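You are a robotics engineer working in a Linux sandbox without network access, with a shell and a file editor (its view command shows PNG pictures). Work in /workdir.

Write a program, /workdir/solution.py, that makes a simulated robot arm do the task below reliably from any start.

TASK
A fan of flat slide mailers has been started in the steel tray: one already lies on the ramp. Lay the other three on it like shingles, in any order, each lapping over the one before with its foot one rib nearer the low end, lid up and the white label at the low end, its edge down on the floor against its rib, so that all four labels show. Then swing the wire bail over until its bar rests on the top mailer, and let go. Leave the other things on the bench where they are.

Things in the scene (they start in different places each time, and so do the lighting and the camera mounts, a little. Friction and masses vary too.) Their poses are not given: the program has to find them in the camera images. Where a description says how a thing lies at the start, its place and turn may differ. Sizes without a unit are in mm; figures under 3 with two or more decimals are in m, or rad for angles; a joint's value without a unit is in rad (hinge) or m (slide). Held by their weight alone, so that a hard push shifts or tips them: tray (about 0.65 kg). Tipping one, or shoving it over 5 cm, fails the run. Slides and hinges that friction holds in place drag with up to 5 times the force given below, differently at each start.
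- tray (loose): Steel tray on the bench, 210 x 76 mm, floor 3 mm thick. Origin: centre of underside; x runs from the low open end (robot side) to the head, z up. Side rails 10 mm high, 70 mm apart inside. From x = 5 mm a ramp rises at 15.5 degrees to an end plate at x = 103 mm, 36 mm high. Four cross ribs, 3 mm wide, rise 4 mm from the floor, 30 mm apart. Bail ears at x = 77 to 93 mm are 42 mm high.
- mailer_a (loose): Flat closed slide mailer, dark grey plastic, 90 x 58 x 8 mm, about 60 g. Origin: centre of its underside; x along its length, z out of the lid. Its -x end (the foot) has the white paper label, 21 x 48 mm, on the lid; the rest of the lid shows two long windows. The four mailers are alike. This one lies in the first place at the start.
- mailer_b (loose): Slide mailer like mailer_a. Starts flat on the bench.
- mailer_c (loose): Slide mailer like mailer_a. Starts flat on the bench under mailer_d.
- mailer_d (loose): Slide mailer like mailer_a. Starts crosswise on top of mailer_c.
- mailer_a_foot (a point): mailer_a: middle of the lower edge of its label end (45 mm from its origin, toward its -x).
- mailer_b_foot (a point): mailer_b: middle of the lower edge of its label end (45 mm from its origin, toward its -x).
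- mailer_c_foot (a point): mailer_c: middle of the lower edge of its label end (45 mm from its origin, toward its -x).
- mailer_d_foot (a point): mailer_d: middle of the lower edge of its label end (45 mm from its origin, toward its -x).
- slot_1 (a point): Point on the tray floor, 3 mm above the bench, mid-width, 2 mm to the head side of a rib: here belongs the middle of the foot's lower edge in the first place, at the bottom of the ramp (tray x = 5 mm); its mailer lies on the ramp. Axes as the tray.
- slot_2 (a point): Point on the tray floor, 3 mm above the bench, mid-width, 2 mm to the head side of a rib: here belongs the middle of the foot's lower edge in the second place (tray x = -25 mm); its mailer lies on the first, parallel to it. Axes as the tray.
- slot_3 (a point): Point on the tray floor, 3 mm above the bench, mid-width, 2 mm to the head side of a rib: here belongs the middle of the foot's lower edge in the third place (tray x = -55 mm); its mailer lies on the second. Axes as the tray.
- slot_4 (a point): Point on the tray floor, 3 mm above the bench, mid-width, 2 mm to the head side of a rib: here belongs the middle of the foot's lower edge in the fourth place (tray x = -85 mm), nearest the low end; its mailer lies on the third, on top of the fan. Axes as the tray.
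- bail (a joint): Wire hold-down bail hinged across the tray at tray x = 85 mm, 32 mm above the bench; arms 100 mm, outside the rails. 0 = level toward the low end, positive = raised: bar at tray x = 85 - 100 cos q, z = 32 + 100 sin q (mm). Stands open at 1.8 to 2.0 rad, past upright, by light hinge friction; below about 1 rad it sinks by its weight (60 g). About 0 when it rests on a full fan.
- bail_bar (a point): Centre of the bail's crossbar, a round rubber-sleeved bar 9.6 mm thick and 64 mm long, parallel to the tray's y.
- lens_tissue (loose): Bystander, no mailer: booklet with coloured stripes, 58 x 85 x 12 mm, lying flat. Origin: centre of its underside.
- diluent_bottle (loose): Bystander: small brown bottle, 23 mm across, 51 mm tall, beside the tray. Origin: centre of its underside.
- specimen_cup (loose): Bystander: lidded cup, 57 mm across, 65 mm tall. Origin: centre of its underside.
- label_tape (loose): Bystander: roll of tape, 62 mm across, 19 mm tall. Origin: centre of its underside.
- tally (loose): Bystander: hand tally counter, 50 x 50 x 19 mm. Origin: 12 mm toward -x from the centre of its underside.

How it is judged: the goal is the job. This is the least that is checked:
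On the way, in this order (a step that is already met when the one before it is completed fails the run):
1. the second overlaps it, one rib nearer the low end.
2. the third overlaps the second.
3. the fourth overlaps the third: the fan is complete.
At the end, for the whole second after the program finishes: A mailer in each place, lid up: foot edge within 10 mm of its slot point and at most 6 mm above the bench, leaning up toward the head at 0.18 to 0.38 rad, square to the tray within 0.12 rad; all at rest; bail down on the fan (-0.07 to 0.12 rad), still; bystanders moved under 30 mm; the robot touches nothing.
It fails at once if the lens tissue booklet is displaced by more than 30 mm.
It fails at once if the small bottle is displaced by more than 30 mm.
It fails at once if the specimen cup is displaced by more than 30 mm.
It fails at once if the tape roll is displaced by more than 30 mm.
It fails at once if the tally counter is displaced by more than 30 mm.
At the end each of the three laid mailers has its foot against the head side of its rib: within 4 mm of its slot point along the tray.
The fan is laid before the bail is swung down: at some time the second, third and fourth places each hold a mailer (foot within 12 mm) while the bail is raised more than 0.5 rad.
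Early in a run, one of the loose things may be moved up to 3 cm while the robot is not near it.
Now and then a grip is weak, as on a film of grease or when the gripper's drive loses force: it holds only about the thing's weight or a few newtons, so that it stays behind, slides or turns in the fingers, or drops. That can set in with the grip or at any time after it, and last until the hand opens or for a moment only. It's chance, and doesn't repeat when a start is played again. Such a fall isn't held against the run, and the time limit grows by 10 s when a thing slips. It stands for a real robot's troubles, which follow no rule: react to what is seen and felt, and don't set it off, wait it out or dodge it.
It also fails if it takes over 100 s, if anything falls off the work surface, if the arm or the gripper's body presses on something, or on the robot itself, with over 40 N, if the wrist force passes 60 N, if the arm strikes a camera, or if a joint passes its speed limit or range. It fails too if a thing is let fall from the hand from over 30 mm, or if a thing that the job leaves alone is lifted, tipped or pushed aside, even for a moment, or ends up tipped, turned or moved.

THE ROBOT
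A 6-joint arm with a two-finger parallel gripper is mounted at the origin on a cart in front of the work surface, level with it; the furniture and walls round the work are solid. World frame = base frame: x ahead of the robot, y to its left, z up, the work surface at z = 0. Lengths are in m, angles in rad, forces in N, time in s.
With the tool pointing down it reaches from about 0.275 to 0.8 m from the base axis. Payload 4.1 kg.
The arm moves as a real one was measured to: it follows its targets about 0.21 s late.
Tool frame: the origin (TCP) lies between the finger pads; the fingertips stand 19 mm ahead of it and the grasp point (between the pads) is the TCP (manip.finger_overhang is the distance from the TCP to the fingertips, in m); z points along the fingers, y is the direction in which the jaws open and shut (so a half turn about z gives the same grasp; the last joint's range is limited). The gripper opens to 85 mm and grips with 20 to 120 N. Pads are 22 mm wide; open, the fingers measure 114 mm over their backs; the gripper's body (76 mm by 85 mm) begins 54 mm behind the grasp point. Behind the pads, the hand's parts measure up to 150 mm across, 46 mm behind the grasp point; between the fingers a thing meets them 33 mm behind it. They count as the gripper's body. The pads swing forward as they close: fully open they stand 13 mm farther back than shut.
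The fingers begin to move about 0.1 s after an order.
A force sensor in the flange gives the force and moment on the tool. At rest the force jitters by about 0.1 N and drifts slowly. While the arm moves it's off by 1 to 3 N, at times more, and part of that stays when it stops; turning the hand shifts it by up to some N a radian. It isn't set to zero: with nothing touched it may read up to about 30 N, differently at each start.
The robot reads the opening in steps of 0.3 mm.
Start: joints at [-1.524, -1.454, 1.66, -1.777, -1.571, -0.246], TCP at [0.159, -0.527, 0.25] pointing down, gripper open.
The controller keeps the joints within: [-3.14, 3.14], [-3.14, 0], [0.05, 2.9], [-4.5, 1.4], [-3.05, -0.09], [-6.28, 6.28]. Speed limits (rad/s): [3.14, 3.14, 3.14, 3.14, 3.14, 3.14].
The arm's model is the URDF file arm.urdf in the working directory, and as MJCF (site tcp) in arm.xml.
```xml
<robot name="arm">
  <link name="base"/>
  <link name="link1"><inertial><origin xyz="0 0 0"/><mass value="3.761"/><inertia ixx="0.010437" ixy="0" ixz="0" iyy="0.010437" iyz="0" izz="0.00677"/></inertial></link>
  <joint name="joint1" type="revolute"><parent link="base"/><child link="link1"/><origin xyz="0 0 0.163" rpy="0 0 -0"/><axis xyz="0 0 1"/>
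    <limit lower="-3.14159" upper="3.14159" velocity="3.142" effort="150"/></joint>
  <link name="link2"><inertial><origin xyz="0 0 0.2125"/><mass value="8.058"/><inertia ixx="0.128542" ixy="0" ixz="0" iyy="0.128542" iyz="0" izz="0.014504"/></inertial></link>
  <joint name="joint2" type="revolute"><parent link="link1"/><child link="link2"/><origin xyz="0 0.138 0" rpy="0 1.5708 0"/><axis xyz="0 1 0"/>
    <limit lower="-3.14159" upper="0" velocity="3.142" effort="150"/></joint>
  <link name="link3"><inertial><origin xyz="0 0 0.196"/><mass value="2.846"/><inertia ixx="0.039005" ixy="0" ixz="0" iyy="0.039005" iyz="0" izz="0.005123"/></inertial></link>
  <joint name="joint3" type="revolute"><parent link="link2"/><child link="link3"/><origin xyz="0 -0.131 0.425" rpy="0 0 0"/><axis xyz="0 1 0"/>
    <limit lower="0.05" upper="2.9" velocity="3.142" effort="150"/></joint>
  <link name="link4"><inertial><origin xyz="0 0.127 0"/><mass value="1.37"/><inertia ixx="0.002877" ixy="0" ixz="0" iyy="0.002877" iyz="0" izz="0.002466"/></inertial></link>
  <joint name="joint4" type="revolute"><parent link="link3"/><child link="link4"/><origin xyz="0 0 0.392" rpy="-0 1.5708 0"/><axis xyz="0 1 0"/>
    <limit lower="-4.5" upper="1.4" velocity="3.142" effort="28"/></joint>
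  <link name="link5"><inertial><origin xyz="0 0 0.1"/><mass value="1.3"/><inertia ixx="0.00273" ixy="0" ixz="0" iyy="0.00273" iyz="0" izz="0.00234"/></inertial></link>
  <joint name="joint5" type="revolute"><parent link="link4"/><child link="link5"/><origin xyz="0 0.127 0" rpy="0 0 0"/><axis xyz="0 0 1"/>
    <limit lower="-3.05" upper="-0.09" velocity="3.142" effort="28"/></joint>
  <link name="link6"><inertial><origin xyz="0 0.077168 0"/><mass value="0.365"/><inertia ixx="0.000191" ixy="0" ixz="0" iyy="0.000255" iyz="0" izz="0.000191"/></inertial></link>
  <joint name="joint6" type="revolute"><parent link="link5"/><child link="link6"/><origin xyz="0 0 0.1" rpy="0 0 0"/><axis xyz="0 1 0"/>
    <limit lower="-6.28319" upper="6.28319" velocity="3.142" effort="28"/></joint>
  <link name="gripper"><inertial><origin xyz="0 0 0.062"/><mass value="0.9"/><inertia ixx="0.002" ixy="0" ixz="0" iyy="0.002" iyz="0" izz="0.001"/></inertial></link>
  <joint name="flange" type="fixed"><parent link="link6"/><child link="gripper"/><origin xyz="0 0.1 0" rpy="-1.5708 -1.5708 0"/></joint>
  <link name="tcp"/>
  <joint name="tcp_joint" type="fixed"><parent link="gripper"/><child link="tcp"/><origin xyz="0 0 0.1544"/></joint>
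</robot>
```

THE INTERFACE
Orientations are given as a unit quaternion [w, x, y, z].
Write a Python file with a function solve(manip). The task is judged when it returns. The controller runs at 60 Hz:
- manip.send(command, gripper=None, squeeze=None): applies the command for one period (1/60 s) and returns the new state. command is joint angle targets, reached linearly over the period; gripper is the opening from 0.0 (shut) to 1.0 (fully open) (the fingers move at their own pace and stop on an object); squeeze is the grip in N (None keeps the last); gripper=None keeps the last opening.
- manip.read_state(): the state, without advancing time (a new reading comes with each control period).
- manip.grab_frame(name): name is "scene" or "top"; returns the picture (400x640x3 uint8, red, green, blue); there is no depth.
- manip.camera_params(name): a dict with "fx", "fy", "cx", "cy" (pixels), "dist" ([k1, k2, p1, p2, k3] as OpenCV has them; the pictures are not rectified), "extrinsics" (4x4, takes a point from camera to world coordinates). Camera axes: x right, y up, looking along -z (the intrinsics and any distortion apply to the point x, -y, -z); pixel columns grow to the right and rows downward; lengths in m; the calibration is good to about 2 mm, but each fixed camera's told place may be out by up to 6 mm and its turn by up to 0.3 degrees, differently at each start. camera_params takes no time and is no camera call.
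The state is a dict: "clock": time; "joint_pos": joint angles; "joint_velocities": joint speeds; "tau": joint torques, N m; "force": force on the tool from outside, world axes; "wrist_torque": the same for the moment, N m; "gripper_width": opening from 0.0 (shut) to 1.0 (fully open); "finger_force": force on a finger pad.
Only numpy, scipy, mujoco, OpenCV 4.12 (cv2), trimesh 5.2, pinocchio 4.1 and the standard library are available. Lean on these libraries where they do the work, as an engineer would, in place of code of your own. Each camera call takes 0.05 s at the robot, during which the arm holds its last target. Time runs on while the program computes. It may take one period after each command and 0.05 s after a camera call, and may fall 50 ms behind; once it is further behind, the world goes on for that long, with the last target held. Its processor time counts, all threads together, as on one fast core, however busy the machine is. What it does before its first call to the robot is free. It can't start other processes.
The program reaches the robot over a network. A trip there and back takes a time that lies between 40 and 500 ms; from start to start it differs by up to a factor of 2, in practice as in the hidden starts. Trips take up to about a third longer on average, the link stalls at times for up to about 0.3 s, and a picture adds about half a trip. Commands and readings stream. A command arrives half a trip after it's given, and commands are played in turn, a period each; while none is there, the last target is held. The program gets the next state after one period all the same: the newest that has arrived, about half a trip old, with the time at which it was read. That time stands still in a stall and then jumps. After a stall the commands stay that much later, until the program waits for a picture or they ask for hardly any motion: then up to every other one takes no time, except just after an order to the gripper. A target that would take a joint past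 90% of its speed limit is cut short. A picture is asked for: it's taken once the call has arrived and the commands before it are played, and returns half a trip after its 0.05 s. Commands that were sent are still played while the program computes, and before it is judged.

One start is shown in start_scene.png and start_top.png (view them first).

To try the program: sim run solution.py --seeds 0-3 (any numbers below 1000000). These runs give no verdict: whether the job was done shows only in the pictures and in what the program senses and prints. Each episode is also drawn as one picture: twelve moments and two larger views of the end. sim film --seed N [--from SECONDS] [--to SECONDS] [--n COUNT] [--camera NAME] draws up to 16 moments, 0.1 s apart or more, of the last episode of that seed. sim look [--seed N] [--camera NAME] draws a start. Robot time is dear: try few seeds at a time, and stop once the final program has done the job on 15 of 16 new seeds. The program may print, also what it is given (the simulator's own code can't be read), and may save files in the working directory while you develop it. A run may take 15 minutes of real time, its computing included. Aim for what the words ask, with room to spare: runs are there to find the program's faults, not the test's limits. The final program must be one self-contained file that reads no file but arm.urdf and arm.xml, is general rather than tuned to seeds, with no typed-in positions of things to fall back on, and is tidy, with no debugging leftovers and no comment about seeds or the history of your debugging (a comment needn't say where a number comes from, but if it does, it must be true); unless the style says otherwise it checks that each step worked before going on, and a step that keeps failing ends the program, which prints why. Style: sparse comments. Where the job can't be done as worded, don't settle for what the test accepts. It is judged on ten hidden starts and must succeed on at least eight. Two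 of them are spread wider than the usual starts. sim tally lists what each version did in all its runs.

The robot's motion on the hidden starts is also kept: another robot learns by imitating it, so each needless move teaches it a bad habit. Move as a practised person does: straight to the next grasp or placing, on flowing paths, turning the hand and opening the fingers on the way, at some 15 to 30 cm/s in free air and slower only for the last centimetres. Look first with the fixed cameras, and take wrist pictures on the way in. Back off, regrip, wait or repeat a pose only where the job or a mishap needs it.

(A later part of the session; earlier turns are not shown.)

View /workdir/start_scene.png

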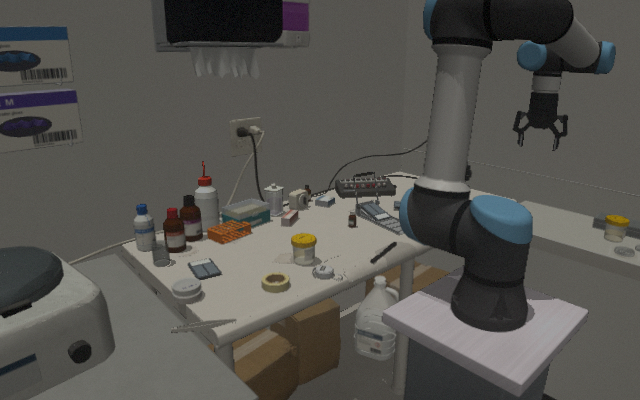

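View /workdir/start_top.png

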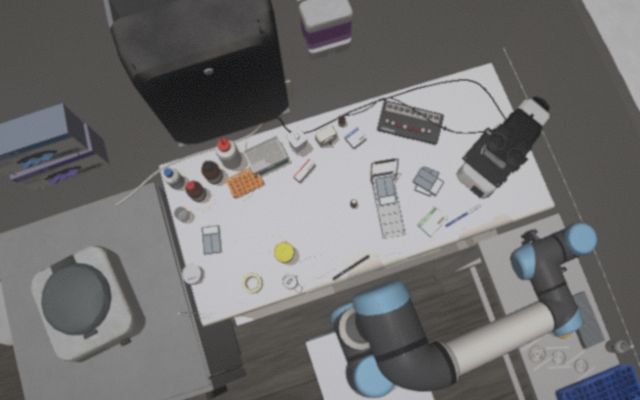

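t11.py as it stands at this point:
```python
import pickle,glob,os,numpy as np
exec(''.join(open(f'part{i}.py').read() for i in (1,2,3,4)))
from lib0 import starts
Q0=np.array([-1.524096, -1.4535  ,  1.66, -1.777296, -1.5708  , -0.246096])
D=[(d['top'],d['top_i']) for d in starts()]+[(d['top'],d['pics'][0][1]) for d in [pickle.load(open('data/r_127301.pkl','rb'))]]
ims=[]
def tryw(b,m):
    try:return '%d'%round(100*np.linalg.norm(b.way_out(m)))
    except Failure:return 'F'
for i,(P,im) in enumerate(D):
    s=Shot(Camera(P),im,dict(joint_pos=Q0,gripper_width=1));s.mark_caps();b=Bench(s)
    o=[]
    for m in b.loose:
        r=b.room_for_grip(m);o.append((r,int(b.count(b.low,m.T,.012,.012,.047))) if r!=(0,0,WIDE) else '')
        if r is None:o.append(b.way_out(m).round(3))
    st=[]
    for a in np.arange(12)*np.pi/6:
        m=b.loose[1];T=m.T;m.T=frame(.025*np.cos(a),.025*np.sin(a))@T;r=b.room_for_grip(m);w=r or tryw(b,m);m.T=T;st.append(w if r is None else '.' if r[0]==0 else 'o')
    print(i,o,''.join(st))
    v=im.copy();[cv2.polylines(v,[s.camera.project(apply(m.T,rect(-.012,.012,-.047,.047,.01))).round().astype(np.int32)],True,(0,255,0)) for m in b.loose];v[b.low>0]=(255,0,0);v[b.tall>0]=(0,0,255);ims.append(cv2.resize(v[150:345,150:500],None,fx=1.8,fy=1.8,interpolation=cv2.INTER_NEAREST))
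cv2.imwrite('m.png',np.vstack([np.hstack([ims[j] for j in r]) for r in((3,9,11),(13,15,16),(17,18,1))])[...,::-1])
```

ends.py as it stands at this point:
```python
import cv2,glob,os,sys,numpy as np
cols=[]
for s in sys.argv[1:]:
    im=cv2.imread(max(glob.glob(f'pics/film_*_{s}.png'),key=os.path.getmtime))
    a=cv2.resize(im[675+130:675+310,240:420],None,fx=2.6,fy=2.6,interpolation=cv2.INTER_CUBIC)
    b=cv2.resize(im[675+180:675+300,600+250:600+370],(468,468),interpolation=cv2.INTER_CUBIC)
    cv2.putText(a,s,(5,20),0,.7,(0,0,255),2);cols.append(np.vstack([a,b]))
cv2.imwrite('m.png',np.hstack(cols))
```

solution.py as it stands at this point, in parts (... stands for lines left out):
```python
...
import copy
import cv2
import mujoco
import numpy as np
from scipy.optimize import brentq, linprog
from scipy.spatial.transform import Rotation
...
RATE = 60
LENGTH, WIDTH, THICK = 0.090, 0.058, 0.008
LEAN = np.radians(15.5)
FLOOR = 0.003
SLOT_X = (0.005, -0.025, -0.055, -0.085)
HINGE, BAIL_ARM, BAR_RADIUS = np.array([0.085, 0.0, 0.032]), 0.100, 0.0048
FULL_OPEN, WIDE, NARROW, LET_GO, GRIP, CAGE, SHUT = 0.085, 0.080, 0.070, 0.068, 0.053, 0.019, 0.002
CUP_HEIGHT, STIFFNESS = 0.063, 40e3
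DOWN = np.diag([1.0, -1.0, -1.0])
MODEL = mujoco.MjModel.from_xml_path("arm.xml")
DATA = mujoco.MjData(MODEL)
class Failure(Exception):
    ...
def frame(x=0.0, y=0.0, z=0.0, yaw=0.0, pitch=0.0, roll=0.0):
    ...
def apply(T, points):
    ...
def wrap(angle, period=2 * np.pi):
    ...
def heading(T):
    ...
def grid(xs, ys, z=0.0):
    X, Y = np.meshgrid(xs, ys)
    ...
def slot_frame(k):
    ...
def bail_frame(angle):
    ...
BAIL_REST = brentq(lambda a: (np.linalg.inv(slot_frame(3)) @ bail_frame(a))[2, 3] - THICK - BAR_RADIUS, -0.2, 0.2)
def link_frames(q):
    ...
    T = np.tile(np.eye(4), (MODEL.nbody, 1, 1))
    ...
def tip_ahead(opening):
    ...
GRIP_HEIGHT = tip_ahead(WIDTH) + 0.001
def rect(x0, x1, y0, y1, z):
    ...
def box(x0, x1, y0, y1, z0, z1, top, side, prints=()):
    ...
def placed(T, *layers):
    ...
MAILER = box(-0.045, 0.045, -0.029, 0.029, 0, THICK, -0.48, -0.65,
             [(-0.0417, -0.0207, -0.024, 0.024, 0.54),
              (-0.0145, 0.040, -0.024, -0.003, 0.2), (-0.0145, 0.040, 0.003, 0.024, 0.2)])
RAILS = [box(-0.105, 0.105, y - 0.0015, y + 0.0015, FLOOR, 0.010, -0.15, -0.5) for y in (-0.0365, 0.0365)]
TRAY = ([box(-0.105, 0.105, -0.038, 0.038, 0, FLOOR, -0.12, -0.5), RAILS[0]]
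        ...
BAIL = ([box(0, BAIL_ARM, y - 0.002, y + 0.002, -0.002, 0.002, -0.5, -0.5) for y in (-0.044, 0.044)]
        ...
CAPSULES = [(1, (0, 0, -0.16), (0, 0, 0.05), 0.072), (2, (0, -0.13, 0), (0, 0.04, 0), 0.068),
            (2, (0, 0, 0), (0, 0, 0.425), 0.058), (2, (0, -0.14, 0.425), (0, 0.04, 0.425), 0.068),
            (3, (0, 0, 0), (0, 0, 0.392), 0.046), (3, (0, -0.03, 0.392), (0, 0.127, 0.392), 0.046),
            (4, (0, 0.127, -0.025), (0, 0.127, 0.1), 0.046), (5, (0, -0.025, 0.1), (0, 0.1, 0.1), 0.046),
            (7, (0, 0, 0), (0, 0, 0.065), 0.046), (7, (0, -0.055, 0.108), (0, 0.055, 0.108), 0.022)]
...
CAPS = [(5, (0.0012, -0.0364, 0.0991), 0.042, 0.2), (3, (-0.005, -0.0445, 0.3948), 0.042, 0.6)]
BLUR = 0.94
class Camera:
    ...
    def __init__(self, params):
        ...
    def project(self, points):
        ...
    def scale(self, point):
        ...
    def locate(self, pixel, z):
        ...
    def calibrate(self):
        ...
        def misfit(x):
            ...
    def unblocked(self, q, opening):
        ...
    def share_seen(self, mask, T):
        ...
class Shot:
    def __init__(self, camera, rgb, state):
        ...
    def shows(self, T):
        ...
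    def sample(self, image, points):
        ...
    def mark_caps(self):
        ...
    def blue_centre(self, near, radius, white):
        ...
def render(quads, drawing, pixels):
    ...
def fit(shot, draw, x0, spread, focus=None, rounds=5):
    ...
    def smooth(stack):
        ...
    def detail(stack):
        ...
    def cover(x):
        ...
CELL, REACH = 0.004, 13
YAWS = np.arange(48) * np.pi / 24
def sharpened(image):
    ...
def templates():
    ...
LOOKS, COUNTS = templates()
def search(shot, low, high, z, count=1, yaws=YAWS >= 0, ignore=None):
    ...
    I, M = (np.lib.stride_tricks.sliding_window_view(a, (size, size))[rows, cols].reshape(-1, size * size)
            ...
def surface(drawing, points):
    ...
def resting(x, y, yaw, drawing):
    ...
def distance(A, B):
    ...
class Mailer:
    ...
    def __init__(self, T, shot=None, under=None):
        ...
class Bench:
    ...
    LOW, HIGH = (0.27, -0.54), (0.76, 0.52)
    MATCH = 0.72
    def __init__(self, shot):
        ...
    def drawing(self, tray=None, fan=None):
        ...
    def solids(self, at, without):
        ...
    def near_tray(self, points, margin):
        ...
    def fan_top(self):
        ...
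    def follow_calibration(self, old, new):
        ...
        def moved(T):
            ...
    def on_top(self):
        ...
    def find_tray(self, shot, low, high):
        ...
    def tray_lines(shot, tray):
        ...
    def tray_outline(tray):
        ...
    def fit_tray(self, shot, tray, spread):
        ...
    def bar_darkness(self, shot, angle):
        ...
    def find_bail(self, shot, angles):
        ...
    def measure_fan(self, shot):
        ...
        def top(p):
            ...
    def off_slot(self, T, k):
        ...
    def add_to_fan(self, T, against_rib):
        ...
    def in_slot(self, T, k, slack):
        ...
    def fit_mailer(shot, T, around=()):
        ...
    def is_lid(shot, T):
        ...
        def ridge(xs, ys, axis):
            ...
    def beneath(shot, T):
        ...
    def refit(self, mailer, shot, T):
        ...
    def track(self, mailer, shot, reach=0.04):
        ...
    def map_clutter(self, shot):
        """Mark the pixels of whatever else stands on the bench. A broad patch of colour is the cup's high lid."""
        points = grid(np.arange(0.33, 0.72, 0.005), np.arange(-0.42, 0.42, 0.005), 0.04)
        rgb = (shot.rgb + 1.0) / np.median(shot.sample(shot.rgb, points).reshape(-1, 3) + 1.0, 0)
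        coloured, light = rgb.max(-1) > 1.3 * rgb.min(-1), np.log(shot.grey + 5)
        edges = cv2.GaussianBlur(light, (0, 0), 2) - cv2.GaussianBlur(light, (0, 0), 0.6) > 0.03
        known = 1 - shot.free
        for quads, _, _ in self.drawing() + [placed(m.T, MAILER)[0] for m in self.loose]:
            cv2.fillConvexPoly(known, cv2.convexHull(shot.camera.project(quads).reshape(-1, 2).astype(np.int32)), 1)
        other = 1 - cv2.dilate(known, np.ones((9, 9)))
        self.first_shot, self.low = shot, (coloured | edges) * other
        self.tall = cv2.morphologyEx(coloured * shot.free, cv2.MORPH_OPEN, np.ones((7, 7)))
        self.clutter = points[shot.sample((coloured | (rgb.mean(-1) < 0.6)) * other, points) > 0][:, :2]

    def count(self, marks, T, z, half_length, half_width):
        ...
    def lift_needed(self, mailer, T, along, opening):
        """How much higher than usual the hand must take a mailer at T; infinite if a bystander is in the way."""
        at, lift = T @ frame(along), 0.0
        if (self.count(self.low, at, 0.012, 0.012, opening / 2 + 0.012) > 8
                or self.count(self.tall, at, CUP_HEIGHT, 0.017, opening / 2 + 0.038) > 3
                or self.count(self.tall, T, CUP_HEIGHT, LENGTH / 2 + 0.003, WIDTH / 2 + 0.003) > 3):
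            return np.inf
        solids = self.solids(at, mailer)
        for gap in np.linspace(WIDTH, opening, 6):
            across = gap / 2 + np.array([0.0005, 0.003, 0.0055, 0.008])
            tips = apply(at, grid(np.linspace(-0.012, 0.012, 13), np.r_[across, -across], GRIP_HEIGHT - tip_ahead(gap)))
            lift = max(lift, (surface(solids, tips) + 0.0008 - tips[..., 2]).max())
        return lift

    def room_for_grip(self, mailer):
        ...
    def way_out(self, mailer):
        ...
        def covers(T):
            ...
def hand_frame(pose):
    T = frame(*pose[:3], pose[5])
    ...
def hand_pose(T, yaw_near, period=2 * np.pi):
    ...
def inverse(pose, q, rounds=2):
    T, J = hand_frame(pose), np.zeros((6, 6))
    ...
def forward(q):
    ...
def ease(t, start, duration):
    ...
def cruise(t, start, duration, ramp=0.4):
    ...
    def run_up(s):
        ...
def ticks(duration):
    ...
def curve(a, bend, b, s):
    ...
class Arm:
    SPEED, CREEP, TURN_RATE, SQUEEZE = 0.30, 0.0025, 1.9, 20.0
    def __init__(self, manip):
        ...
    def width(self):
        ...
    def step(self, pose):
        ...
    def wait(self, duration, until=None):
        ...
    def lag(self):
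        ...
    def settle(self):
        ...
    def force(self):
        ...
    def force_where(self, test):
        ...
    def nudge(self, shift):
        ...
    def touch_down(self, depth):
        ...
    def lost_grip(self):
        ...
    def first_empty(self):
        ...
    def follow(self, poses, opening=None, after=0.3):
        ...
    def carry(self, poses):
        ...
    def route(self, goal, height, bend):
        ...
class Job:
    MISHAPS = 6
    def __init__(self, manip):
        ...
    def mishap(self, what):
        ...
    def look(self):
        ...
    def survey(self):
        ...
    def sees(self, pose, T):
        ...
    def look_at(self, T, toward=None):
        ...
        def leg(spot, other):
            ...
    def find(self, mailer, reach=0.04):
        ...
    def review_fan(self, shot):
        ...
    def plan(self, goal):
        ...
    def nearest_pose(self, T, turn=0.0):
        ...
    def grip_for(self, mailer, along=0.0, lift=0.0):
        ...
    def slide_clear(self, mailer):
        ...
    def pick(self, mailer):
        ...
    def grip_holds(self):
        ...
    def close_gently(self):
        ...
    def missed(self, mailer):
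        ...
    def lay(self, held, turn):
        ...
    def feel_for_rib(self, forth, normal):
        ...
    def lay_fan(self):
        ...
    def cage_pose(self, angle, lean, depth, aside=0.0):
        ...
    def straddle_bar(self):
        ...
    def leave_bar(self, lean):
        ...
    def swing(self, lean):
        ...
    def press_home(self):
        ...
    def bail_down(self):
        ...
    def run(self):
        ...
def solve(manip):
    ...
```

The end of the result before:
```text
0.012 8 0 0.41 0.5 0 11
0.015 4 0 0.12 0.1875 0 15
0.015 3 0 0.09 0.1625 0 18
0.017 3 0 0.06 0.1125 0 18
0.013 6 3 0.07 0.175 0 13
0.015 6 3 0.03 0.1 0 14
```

```bash
cd /workdir && python3 - <<'E'
p=open('part2.py').read()
p=p.replace('''        self.tall = cv2''','''        self.low |= cv2.dilate(cv2.morphologyEx(self.low, cv2.MORPH_OPEN, np.ones((2, 2))), np.ones((3, 3)))
        self.tall = cv2''')
p=p.replace("at, 0.012, 0.012, opening / 2 + 0.012) > 8","at, 0.012, 0.015, opening / 2 + 0.012) > 6")
open('part2.py','w').write(p)
E
cat part[1-4].py > solution.py; OMP_NUM_THREADS=1 python3 t11.py;  (cat solution.py; echo "PLAN={1:('drop',.17)}"; cat inject.py wrap.py) > dev2.py; sim run dev2.py --seeds 14; sim tally | tail -2; sed -n '/# -- bystanders/,/^def hand_frame/p' solution.py; cat part4.py
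```

```text
0 ['', '', ''] ............
1 ['', '', ''] ..........2.
2 [((0.0, 0.0, 0.07), 0), '', ''] ............
3 ['', ((0.0, 0.0, 0.07), 0), ''] 2........223
4 [((0.0, 0.0, 0.07), 0), '', ((0.0, 0.0, 0.07), 0)] ............
5 ['', '', ''] ............
6 ['', ((0.0, 0.0, 0.07), 0), ''] ............
7 ['', '', ''] ............
8 ['', '', ''] ............
9 ['', '', ''] ........22..
10 ['', '', ''] ............
11 ['', ((0.0, 0.0, 0.07), 0), ''] .....ooo....
12 ['', '', ''] ............
13 [((0.0, 0.0, 0.07), 0), '', ((0.0, 0.0, 0.07), 0)] ......o.....
14 ['', '', ''] ............
15 ['', ((0.0, 0.0, 0.07), 1), ''] ......oo2...
16 ['', '', ''] .....222....
17 ['', '', ''] ............
18 ['', '', ''] o..........2
19 ['', '', ''] ............
20 ['', '', ''] ............
seed 14: ran (43.1 s, 0.82 s of it while the program computed)
  peaks (forces smoothed over 0.04 s; joint_speed as a share of its limit): {'wrist_N': 12.31, 'joint_speed': 0.84}
  printed:
      [find 0.2-2.5]
      [pick 2.5-4.6]
      [lay 4.6-8.9]
    place 2: foot +1.0 mm along, +1.4 mm across, turned +0.01 rad
      [pick 8.9-12.3]
      [lay 12.3-14.6]
    the mailer slipped out of the fingers
      [find 14.6-15.7]
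    no room for the fingers; sliding the mailer clear
      [pick 15.7-19.7]
      [find 19.7-21.5]
      [pick 21.5-24.5]
      [lay 24.5-27.2]
    place 3: foot +2.4 mm along, +0.5 mm across, turned +0.01 rad
      [pick 27.2-29.9]
      [lay 29.9-34.0]
      [swing 36.2-38.5]
      [press_home 38.5-40.8]
    The fan is laid and the bail is down.
    log 116566
seed 14 drawn, picture: /workdir/pics/film_72_14.png
1 run
version 21, dev2.py: 1 runs, on seeds 14; peak wrist force 12 N, highest fall 27 mm, largest shift of a thing to be left alone 11 mm
The program as it stands hasn't run.
    # -- bystanders

    def map_clutter(self, shot):
        """Mark the pixels of whatever else stands on the bench. A broad patch of colour is the cup's high lid."""
        points = grid(np.arange(0.33, 0.72, 0.005), np.arange(-0.42, 0.42, 0.005), 0.04)
        rgb = (shot.rgb + 1.0) / np.median(shot.sample(shot.rgb, points).reshape(-1, 3) + 1.0, 0)
        coloured, light = rgb.max(-1) > 1.3 * rgb.min(-1), np.log(shot.grey + 5)
        edges = cv2.GaussianBlur(light, (0, 0), 2) - cv2.GaussianBlur(light, (0, 0), 0.6) > 0.03
        known = 1 - shot.free
        for quads, _, _ in self.drawing() + [placed(m.T, MAILER)[0] for m in self.loose]:
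            cv2.fillConvexPoly(known, cv2.convexHull(shot.camera.project(quads).reshape(-1, 2).astype(np.int32)), 1)
        other = 1 - cv2.dilate(known, np.ones((9, 9)))
        self.first_shot, self.low = shot, (coloured | edges) * other
        self.low |= cv2.dilate(cv2.morphologyEx(self.low, cv2.MORPH_OPEN, np.ones((2, 2))), np.ones((3, 3)))
        self.tall = cv2.morphologyEx(coloured * shot.free, cv2.MORPH_OPEN, np.ones((7, 7)))
        self.clutter = points[shot.sample((coloured | (rgb.mean(-1) < 0.6)) * other, points) > 0][:, :2]

    def count(self, marks, T, z, half_length, half_width):
        """How many marked points lie at height z in a rectangle round T."""
        points = apply(T, grid(*(np.linspace(-h, h, round(h / 0.002) + 1) for h in (half_length, half_width))))
        points[..., 2] = z
        return self.first_shot.sample(marks, points).sum()

    def lift_needed(self, mailer, T, along, opening):
        """How much higher than usual the hand must take a mailer at T; infinite if a bystander is in the way."""
        at, lift = T @ frame(along), 0.0
        if (self.count(self.low, at, 0.012, 0.015, opening / 2 + 0.012) > 6
                or self.count(self.tall, at, CUP_HEIGHT, 0.017, opening / 2 + 0.038) > 3
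                or self.count(self.tall, T, CUP_HEIGHT, LENGTH / 2 + 0.003, WIDTH / 2 + 0.003) > 3):
            return np.inf
        solids = self.solids(at, mailer)
        for gap in np.linspace(WIDTH, opening, 6):
            across = gap / 2 + np.array([0.0005, 0.003, 0.0055, 0.008])
            tips = apply(at, grid(np.linspace(-0.012, 0.012, 13), np.r_[across, -across], GRIP_HEIGHT - tip_ahead(gap)))
            lift = max(lift, (surface(solids, tips) + 0.0008 - tips[..., 2]).max())
        return lift

    def room_for_grip(self, mailer):
        """Where along a mailer and how much higher to take it, and how wide to open. None if it is boxed in."""
        T = mailer.T
        if not self.near_tray(T[:3, 3], 0.09) and self.lift_needed(mailer, T, 0.0, WIDE + 0.02) == 0:
            return 0.0, 0.0, WIDE
        grips = [(along, self.lift_needed(mailer, T, along, NARROW), NARROW) for along in (0.0, -0.008, 0.018, 0.036)]
        return min((g for g in grips if g[1] < 0.0045), key=lambda g: 0.1 * abs(g[0]) + g[1], default=None)

    def way_out(self, mailer):
        """The shortest slide over free bench that leaves room to take a level mailer."""
        def covers(T):
            return self.count(self.low, T, 0.012, LENGTH / 2 + 0.002, WIDTH / 2 + 0.002)

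        others = [m.T for m in self.loose if m not in (mailer, mailer.under)]
        for length in np.arange(0.02, 0.081, 0.01) if mailer.T[2, 2] > 0.9999 else ():
            for angle in heading(mailer.T) + np.arange(8) * np.pi / 4:
                way = np.array([np.cos(angle), np.sin(angle), 0])
                half, short, end = (frame(*d * way) @ mailer.T for d in (length / 2, length - 0.008, length))
                if (max(covers(half), covers(end)) < covers(mailer.T) + 9
                        and not self.near_tray(apply(end, MAILER[0][0]), 0.005).any()
                        and all(distance(end, T) > min(0.108, distance(mailer.T, T)) for T in others)
                        and all(self.lift_needed(mailer, T, 0.0, NARROW) == 0 for T in (short, end))):
                    return length * way
        raise Failure("a mailer lies where the fingers can't get at it")


# ---------------------------------------------------------------- the arm
# A hand pose is (x, y, z, tilt about x, tilt about y, yaw): the hand is turned, then tilted.

def hand_frame(pose):
# ---------------------------------------------------------------- the job

class Job:
    MISHAPS = 6

    def __init__(self, manip):
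        self.manip, self.arm = manip, Arm(manip)
        self.camera = Camera(manip.camera_params("top"))
        self.bench = self.redo = None
        self.unchecked, self.felt_rib, self.mishaps = False, False, 0
        self.bench = self.survey()

    def mishap(self, what):
        print(what)
        self.mishaps += 1
        if self.mishaps > self.MISHAPS:
            raise Failure(f"too many mishaps, the last: {what}")

    # -- looking

    def look(self):
        """Take a picture, which also improves the calibration."""
        rgb, old = self.manip.grab_frame("top"), copy.copy(self.camera)
        self.arm.state = self.manip.read_state()
        shot = Shot(self.camera, rgb, self.arm.state)
        shot.mark_caps()
        if self.bench:
            self.bench.follow_calibration(old, self.camera)
        return shot

    def survey(self):
        arm = self.arm
        try:
            return Bench(self.look())
        except Failure as reason:
            print(f"{reason}; drawing the arm and its shadow back")
        back = arm.pose * (0.3, 0.8, 1, 1, 1, 1)
        arm.follow(arm.pose + (back - arm.pose) * ease(ticks(1.0), 0, 1.0))
        arm.wait(0.3)
        return Bench(self.look())

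    def sees(self, pose, T):
        return self.camera.share_seen(self.camera.unblocked(inverse(pose, self.arm.q, 10), FULL_OPEN), T)

    def look_at(self, T, toward=None):
        """Take a picture that shows T, from the spot that adds least to the way to `toward`."""
        here = self.arm.pose
        toward = here if toward is None else toward

        def leg(spot, other):
            return np.linalg.norm(spot[:2] - other[:2])

        if here[2] < 0.06 or here[0] < Bench.LOW[0] or self.sees(here, T) < 0.95:
            spots = [np.array([T[0, 3] + r * np.cos(a), T[1, 3] + r * np.sin(a), 0.11, 0, 0, 0])
                     for r in np.arange(0.09, 0.4, 0.03) for a in np.arange(24) * np.pi / 12]
            hinge = apply(self.bench.tray, HINGE)
            spots = [p for p in spots if 0.34 < np.hypot(*p[:2]) < (0.5 if p[1] < -0.25 else 0.62)
                     and 0.2 < p[0] < 0.56 and (leg(p, hinge) > 0.12 or self.bench.bail < 0.5)]
            for spot in sorted(spots, key=lambda p: leg(p, here) + 1.3 * leg(p, toward)):
                spot[5] = here[5] + (toward[5] - here[5]) * leg(spot, here) / (leg(spot, here) + leg(spot, toward))
                if self.sees(spot, T) > 0.95:
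                    self.arm.follow(self.plan(spot), WIDE)
                    break
        self.arm.wait(0.3)
        return self.look()

    def find(self, mailer, reach=0.04):
        """Get a fresh sighting of a mailer on the way to it. The arm or its shadow may hide it at first."""
        roomy, wide = np.diag([1.7, 2, 1, 1]), np.diag([3.5, 5, 1, 1])
        for area in (mailer.T @ roomy if mailer.fallen else mailer.T, mailer.T @ wide,
                     frame(0.5, 0.2) @ wide, frame(0.5, -0.2) @ wide):
            shot = self.look_at(area, self.grip_for(mailer)[0])
            if self.bench.track(mailer, shot, reach) or self.bench.track(mailer, shot, 1.0):
                return
        raise Failure("a mailer is out of sight or lies lid down")

    def review_fan(self, shot):
        """Update the tray from a picture. False if the mailer laid last has to be laid again."""
        bench, k = self.bench, len(self.bench.fan) - 1
        if not self.unchecked:
            tray, match = bench.fit_tray(shot, bench.tray, (0.003, 0.003, 0.02))
            if k == 0 and (match < 0.6 or distance(tray, bench.tray) > 0.003):
                bench.find_tray(shot, bench.fan_top()[:2, 3] - 0.05, bench.fan_top()[:2, 3] + 0.05)
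            elif match > 0.6:
                bench.tray = tray
            return True
        self.unchecked, tray = False, bench.tray
        seen = bench.measure_fan(shot)
        last = Mailer(bench.tray @ bench.fan.pop())
        if not seen:
            bench.tray, last.T = tray, tray @ slot_frame(k)
            seen = bench.track(last, shot, 0.07)
        if seen:
            along, across, turn = bench.off_slot(last.T, k)
            print(f"place {k + 1}: foot {1000 * along:+.1f} mm along, {1000 * across:+.1f} mm across, "
                  f"turned {turn:+.2f} rad")
        good = bench.in_slot(last.T, k, 0.004 if self.felt_rib else 0.0025) if seen else self.felt_rib
        if good:
            bench.add_to_fan(last.T, self.felt_rib)
            return True
        self.mishap(f"the mailer is not in place {k + 1}")
        last.fallen, self.redo = True, last
        last.shot = shot if seen else None
        bench.loose.append(last)
        return False

    # -- moving mailers

    def plan(self, goal):
        """A route that keeps near the base while it swings in, and clear of the bail and clutter."""
        bench, start, end = self.bench, self.arm.pose[:2], goal[:2]
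        middle = (start + end) / 2
        if start[0] < 0.2:
            middle = end * min(1.0, 0.42 / np.linalg.norm(end))
        posts = apply(bench.tray, grid(np.linspace(HINGE[0], 0.13, 3), np.linspace(-0.045, 0.045, 5))).reshape(-1, 3)
        for pull in np.arange(0, 0.2, 0.02):
            bend = middle - pull * bench.tray[:2, 0]
            line = curve(start, bend, end, np.linspace(0, 1, 20)[:, None])
            room = np.linalg.norm(line[:, None] - posts[:, :2], axis=-1).min(1)
            between = np.linalg.norm(line[:, None] - (start, end), axis=-1).min(1) > 0.04
            if bench.bail < 0.5 or (room[between] > np.clip(min(room[0], room[-1]) - 0.002, 0.055, 0.085)).all():
                break
        cluttered = (np.linalg.norm(line[:, None] - bench.clutter, axis=-1) < 0.075).any()
        by_bail = max(room[0], room[-1]) < 0.11
        return self.arm.route(goal, 0.105 if cluttered or by_bail else 0.075, bend)

    def nearest_pose(self, T, turn=0.0):
        """The hand pose at T, give or take half turns, that is nearest and leaves the wrist room to turn on."""
        poses = [hand_pose(T, heading(T) + n * np.pi, np.pi) for n in range(-3, 4)]
        poses = [p for p in poses if max(abs(p[5] + 0.3), abs(p[5] + turn + 0.3)) < 4.8]
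        return min(poses, key=lambda p: abs(p[5] - self.arm.pose[5]))

    def grip_for(self, mailer, along=0.0, lift=0.0):
        """The hand pose that takes a mailer by its long sides, and the turn from there to the tray."""
        turn = wrap(heading(self.bench.tray) - heading(mailer.T))
        return self.nearest_pose(mailer.T @ frame(along, 0, GRIP_HEIGHT + lift), turn), turn

    def slide_clear(self, mailer):
        """Draw a boxed-in mailer out with the shut fingertips on its lid."""
        arm, shift = self.arm, self.bench.way_out(mailer)
        self.mishap("no room for the fingers; sliding the mailer clear")
        over = self.nearest_pose(mailer.T @ frame(0, 0, THICK + tip_ahead(SHUT) + 0.0005, np.pi / 2))
        arm.follow(self.plan(over), SHUT, after=0.5)
        arm.settle()
        if arm.touch_down(0.003):
            arm.follow(arm.pose + np.r_[shift, 0, 0, 0] * ease(ticks(0.8), 0, 0.8))
            arm.wait(0.15)
            mailer.T = frame(*shift) @ mailer.T
        mailer.shot, self.redo = None, mailer

    def pick(self, mailer):
        """Close on a mailer, checking the fan meanwhile. Returns its frame in the hand and the turn."""
        arm, bench = self.arm, self.bench
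        room = bench.room_for_grip(mailer)
        if room is None:
            return self.slide_clear(mailer)
        along, lift, opening = room
        pose, turn = self.grip_for(mailer, along, lift)
        arm.follow(self.plan(pose), opening)
        arm.wait(0.3)
        if mailer.fallen and not self.close_gently():
            return self.missed(mailer)
        arm.opening = GRIP
        arm.wait(0.1)
        shot, fan_good = self.look(), True
        if shot.shows(bench.fan_top()) > 0.6 and not bench.near_tray(mailer.T[:3, 3], 0.03):
            fan_good = self.review_fan(shot)
        if not fan_good:
            arm.opening, mailer.shot = LET_GO, None
            arm.wait(0.2)
            return None
        if not self.grip_holds():
            return self.missed(mailer)
        bench.loose.remove(mailer)
        held = np.linalg.inv(hand_frame(pose)) @ mailer.T
        return frame(held[0, 3], 0, held[2, 3], np.pi * round(heading(held) / np.pi)), turn

    def grip_holds(self):
        """Whether the fingers have a mailer between them; a grip that feels weak is taken anew."""
        arm = self.arm
        for _ in range(2):
            arm.wait(1.2, lambda: arm.width < WIDTH + 0.002)
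            firm = arm.wait(0.25, lambda: arm.lost_grip() or arm.state["finger_force"] > 12)
            if firm or abs(arm.width - WIDTH) > 0.002:
                return abs(arm.width - WIDTH) < 0.002
            print("the grip feels weak")
            arm.opening = LET_GO
            arm.wait(1.0, lambda: arm.width > LET_GO - 0.004)
            arm.opening = GRIP
        return arm.wait(1.2, lambda: arm.width < WIDTH + 0.002)

    def close_gently(self):
        """The pads advance as they close: stop if they meet something that a fallen mailer lies by."""
        arm = self.arm
        arm.settle()
        free = arm.force()[2]
        while arm.opening > WIDTH + 0.002:
            arm.opening -= 0.025 / RATE
            arm.step(arm.pose)
            if arm.state["force"][2] - free > 10:
                return False
        return True

    def missed(self, mailer):
        self.arm.opening = WIDE
        self.arm.wait(0.2)
        mailer.shot, mailer.fallen, self.redo = None, True, mailer
        self.mishap("the grip missed")

    def lay(self, held, turn):
        """Carry the mailer over and slide it down the fan to its rib. False if it fell."""
        arm, bench, k = self.arm, self.bench, len(self.bench.fan)
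        slot, forth = bench.tray @ slot_frame(k), -bench.tray[:3, 0]
        near, seated = (hand_pose(slot @ frame(up_slope, 0, 0.0007) @ np.linalg.inv(held), arm.pose[5] + turn)
                        for up_slope in (0.009, 0.0))
        path = np.vstack([self.plan(near), np.tile(near, (len(ticks(0.55)), 1))])
        t = np.arange(1 - len(path), 1)[:, None] / RATE
        path += (seated - near) * ease(t, -0.65, 0.55) + np.r_[0.0015 * forth, 0, 0, 0] * ease(t, -0.45, 0.45)
        if not arm.carry(path):
            return False
        self.felt_rib, smooth = self.feel_for_rib(forth, slot[:3, 2])
        if arm.lost_grip():
            return False
        bench.add_to_fan(hand_frame(arm.pose) @ held, self.felt_rib)
        self.unchecked, arm.opening = True, LET_GO
        arm.wait(0.1 if bench.loose and smooth else 0.2)
        if not smooth:
            shot = self.look_at(bench.fan_top())
            self.review_fan(shot)
        elif bench.loose:
            shot = self.look()
        for mailer in bench.on_top():
            if mailer is not self.redo:
                mailer.shot = None
                if shot.shows(mailer.T) > 0.85:
                    bench.track(mailer, shot)
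        return True

    def feel_for_rib(self, forth, normal):
        """Edge on until the rib pushes back. Returns whether it did, and whether all went smoothly.

        A mailer that has sagged in the fingers meets the fan early; then the hand eases off first.
        """
        arm, end, smooth = self.arm, self.arm.pose[:3], True
        arm.settle()
        aloft = arm.force_where(lambda p: p[2] > end[2] + 0.012)
        sliding = arm.force_where(lambda p: (end - p) @ forth > 0.0055)
        for tries in range(10):
            if arm.lost_grip():
                break
            pressing = (arm.force() - aloft) @ normal
            if pressing > 4:
                arm.nudge(arm.lag() + (0.0003 + pressing / STIFFNESS) * normal)
                sliding, smooth = arm.force(), False
            elif (sliding - arm.force()) @ forth > 0.7:
                return True, smooth and tries < 3
            else:
                arm.nudge(0.0015 * forth)
        return False, False

    def lay_fan(self):
        bench = self.bench
        while bench.loose:
            mailer, self.redo = self.redo or min(bench.on_top(), key=lambda m: m.shot is None), None
            if mailer.shot is None:
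                self.find(mailer)
            grip = self.pick(mailer)
            if grip and not self.lay(*grip):
                self.mishap("the mailer slipped out of the fingers")
                where = forward(self.arm.first_empty()["joint_pos"]) @ grip[0]
                if distance(where, mailer.T) > 0.02 or where[2, 3] > 0.04:
                    mailer.T, mailer.under, mailer.fallen = frame(*where[:2, 3], 0, heading(where)), None, True
                mailer.shot, self.redo, self.arm.opening = None, mailer, LET_GO
                bench.loose.append(mailer)
                self.find(mailer, 0.1)

    # -- the bail
    # Its rubber bar won't turn in closed pads, so it is led loosely between parted fingers.

    def cage_pose(self, angle, lean, depth, aside=0.0):
        """The hand astride the bar, with the fingertips `depth` past the bar's centre."""
        T = self.bench.tray @ frame(*bail_frame(angle)[:3, 3], pitch=lean)
        return hand_pose(T @ frame(aside, 0, tip_ahead(CAGE) - depth, np.pi / 2), self.arm.pose[5], np.pi)

    def straddle_bar(self):
        """Come down astride the raised bar. Returns how far the hand leans to reach it."""
        arm, angle = self.arm, self.bench.bail
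        lean = np.clip((np.hypot(*(self.bench.tray @ bail_frame(angle))[:2, 3]) - 0.72) / 0.27, 0, LEAN)
        start, over, goal = arm.pose, self.cage_pose(angle, lean, -0.022), self.cage_pose(angle, lean, 0.016)
        t = ticks(1.7)
        path = start + (over - start) * cruise(t, 0.25, 1.1) + (goal - over) * ease(t, 1.2, 0.5)
        path[:, 2:3] = start[2] + (over[2] - start[2]) * ease(t, 0, 0.95) + (goal[2] - over[2]) * ease(t, 1.2, 0.5)
        arm.follow(path, 0.040)
        arm.wait(0.3)
        return lean

    def leave_bar(self, lean):
        arm, t = self.arm, ticks(1.1)
        start, over = arm.pose, self.cage_pose(self.bench.bail, lean, -0.025)
        back = np.r_[-0.11 * self.bench.tray[:3, 0], 0, 0, 0]
        arm.follow(start + (over - start) * ease(t, 0, 0.45) + back * ease(t, 0.35, 0.75))

    def swing(self, lean):
        """Lead the bar over to the top mailer. It stays between the fingers if it sinks by itself."""
        arm, start, t = self.arm, self.bench.bail, ticks(2.0)
        s = cruise(t[:, 0], 0, 2.0, 0.6)
        angles = start + (BAIL_REST - start) * s
        depths = np.interp(angles, (BAIL_REST, 0.35, 1.2), (BAR_RADIUS - 0.0025, 0.013, 0.016))
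        asides = np.interp(angles, (0.5, 1.1), (CAGE / 2 - BAR_RADIUS - 0.0005, 0))
        leans = lean + (LEAN - lean) * np.minimum(1.3 * s, 1)
        path = np.array([self.cage_pose(*p) for p in zip(angles, leans, depths, asides)])
        arm.opening = CAGE
        arm.follow(path + (arm.pose - path[0]) * (1 - ease(t, 0, 0.5)))
        arm.wait(0.1)
        arm.opening, self.bench.bail = 0.030, BAIL_REST
        arm.wait(0.1)

    def press_home(self):
        """A stiff hinge leaves the bar a little high: press it on to the fan with the shut fingertips."""
        arm, t = self.arm, ticks(1.25)
        start, goal = arm.pose, self.cage_pose(BAIL_REST, 0.0, 0.0011 - BAR_RADIUS)
        over = goal + (0, 0, 0.033, 0, 0, 0)
        path = start + (over - start) * ease(t, 0, 0.65) + (goal - over) * ease(t, 0.6, 0.65)
        arm.follow(path, SHUT, after=0.6)
        free, felt = arm.force()[2], False
        for _ in range(3):
            felt = arm.wait(1.1, lambda: arm.force()[2] - free > 3)
            if felt:
                break
            arm.step(arm.pose - (0, 0, 0.0005, 0, 0, 0))
        arm.follow(arm.pose + (0, 0, 0.07, 0, 0, 0) * ease(ticks(0.55), 0, 0.55))
        return felt

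    def bail_down(self):
        """Press until the bar is felt resting on the fan. False if it turns out to be still up."""
        bench = self.bench
        while not self.press_home():
            self.mishap("the bar was not felt resting on the fan")
            shot = self.look_at(bench.fan_top())
            bench.tray, _ = bench.fit_tray(shot, bench.tray, (0.005, 0.005, 0.03))
            if bench.find_bail(shot, np.arange(-0.05, 0.35, 0.05)):
                continue
            if bench.find_bail(shot, np.arange(1.6, 2.11, 0.025)):
                return False
            raise Failure("the bail is neither down on the fan nor standing open")
        return True

    def run(self):
        while True:
            self.lay_fan()
            lean = self.straddle_bar()
            if not self.review_fan(self.look()):
                self.leave_bar(lean)
                continue
            self.swing(lean)
            if self.bail_down():
                print("The fan is laid and the bail is down.")
                return


def solve(manip):
    try:
        Job(manip).run()
    except Failure as reason:
        print("Stopped:", reason)
```

```bash
cd /workdir && md5sum solution.py && sim run solution.py --seeds 200-203; python3 ends.py 200 201 202 203
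```

View /workdir/m.png

```text
0ef2bb0842f43dbcca57a90e72d72527  solution.py
seed 200: ran (30.84 s, 0.74 s of it while the program computed)
  peaks (forces smoothed over 0.04 s; joint_speed as a share of its limit): {'wrist_N': 7.12, 'joint_speed': 0.76}
  printed:
    place 2: foot +1.8 mm along, +2.0 mm across, turned -0.02 rad
    place 3: foot +0.2 mm along, +0.5 mm across, turned -0.00 rad
    place 4: foot -1.0 mm along, -0.4 mm across, turned +0.03 rad
    The fan is laid and the bail is down.
seed 201: ran (28.62 s, 0.58 s of it while the program computed)
  peaks (forces smoothed over 0.04 s; joint_speed as a share of its limit): {'wrist_N': 6.89, 'joint_speed': 0.79}
  printed:
    place 2: foot +0.9 mm along, +1.4 mm across, turned +0.01 rad
    place 3: foot +2.3 mm along, +1.3 mm across, turned +0.00 rad
    place 4: foot -0.8 mm along, +1.0 mm across, turned +0.02 rad
    The fan is laid and the bail is down.
seed 202: ran (38.32 s, 0.63 s of it while the program computed)
  peaks (forces smoothed over 0.04 s; joint_speed as a share of its limit): {'wrist_N': 6.7, 'joint_speed': 0.77}
  printed:
    no room for the fingers; sliding the mailer clear
    place 2: foot +1.2 mm along, +2.0 mm across, turned -0.01 rad
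    place 3: foot +1.0 mm along, +1.7 mm across, turned -0.00 rad
    place 4: foot -1.6 mm along, +1.7 mm across, turned -0.01 rad
    The fan is laid and the bail is down.
seed 203: ran (34.56 s, 1.07 s of it while the program computed)
  peaks (forces smoothed over 0.04 s; joint_speed as a share of its limit): {'wrist_N': 44.07, 'joint_speed': 0.27}
  printed:
    the grip missed
    the grip missed
    the grip missed
    the grip missed
    the grip missed
    the grip missed
    the grip missed
    Stopped: too many mishaps, the last: the grip missed
seed 200 drawn, picture: /workdir/pics/film_76_200.png
seed 201 drawn, picture: /workdir/pics/film_76_201.png
seed 202 drawn, picture: /workdir/pics/film_76_202.png
seed 203 drawn, picture: /workdir/pics/film_76_203.png
4 run
```

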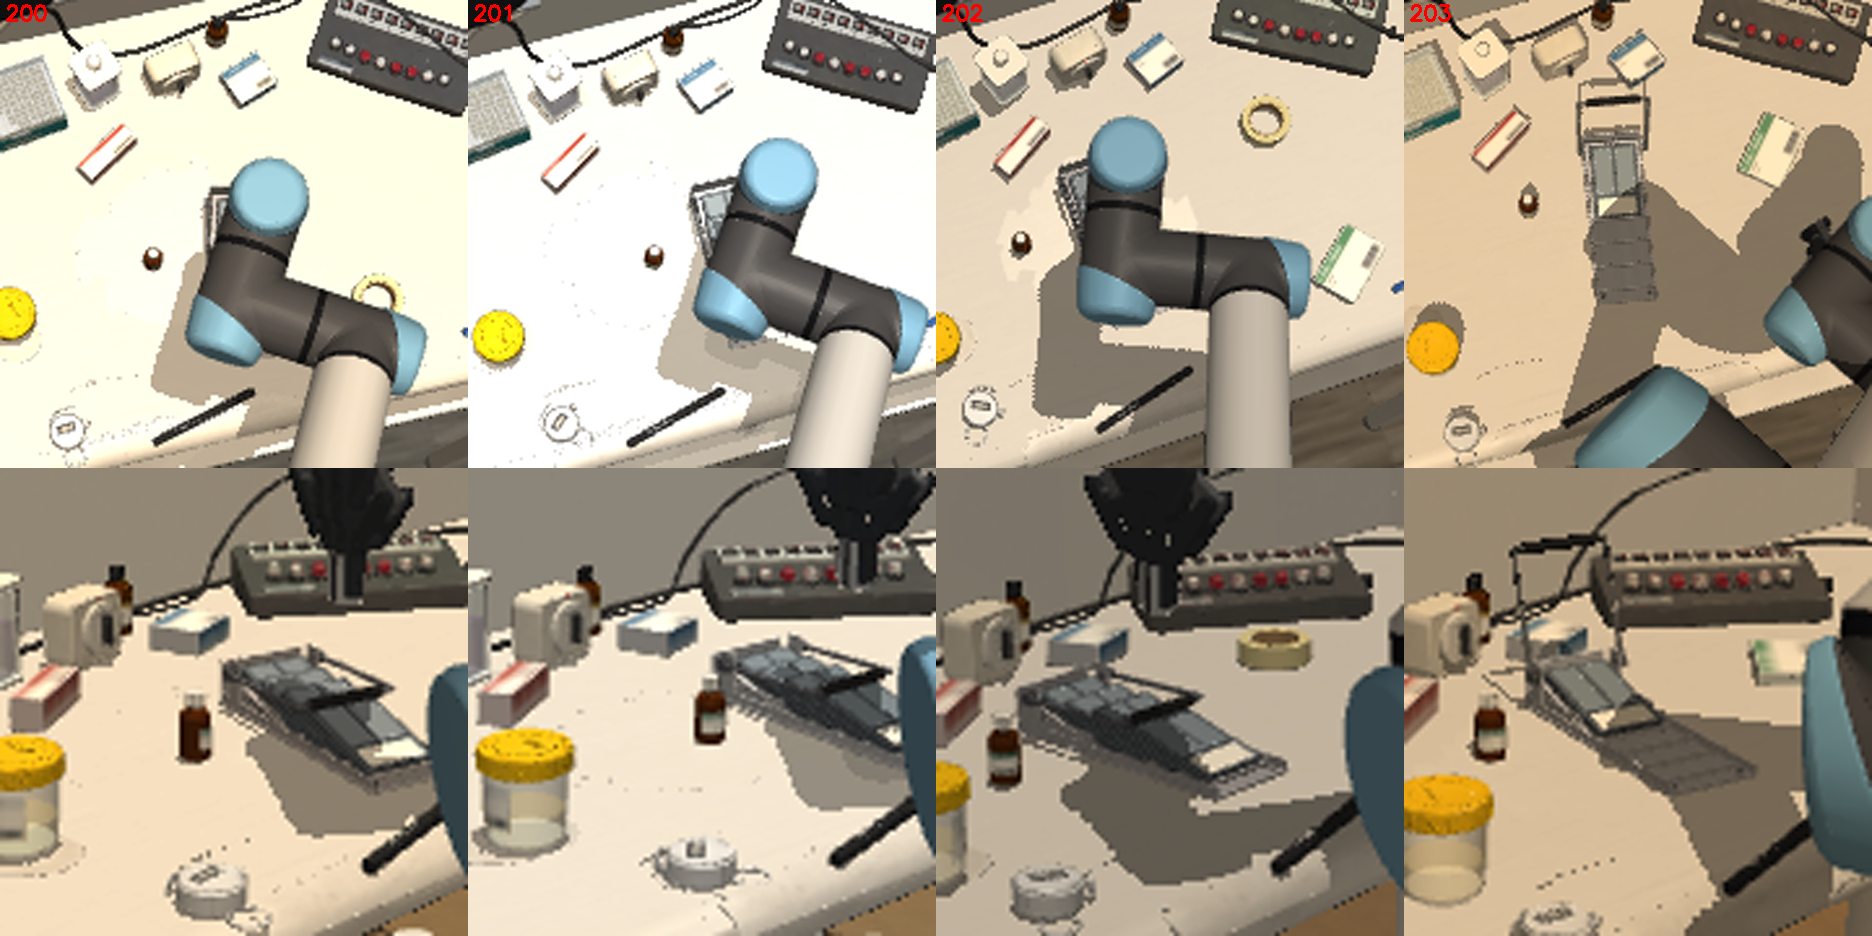

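```bash
cd /workdir && sim look --seed 203 --camera top; sim film --seed 202 --from 0 --to 16 --n 4 --camera top; cp $(ls -t pics/part_*_202.png|head -1) m2.png; (sed 's/MISHAPS = 6/MISHAPS = 1/' solution.py; cat wrap.py) > dev.py; sim run dev.py --seeds 203
```

View /workdir/m2.png

```text
picture: /workdir/pics/look_14.png
picture: /workdir/pics/part_18_202.png
seed 203: ran (15.18 s, 1.12 s of it while the program computed)
  peaks (forces smoothed over 0.04 s; joint_speed as a share of its limit): {'wrist_N': 44.1, 'joint_speed': 0.27}
  printed:
      [find 0.1-5.2]
    the grip missed
      [pick 5.2-8.9]
      [find 8.9-10.6]
    the grip missed
    Stopped: too many mishaps, the last: the grip missed
    log 111387
seed 203 drawn, picture: /workdir/pics/film_77_203.png
1 run
```

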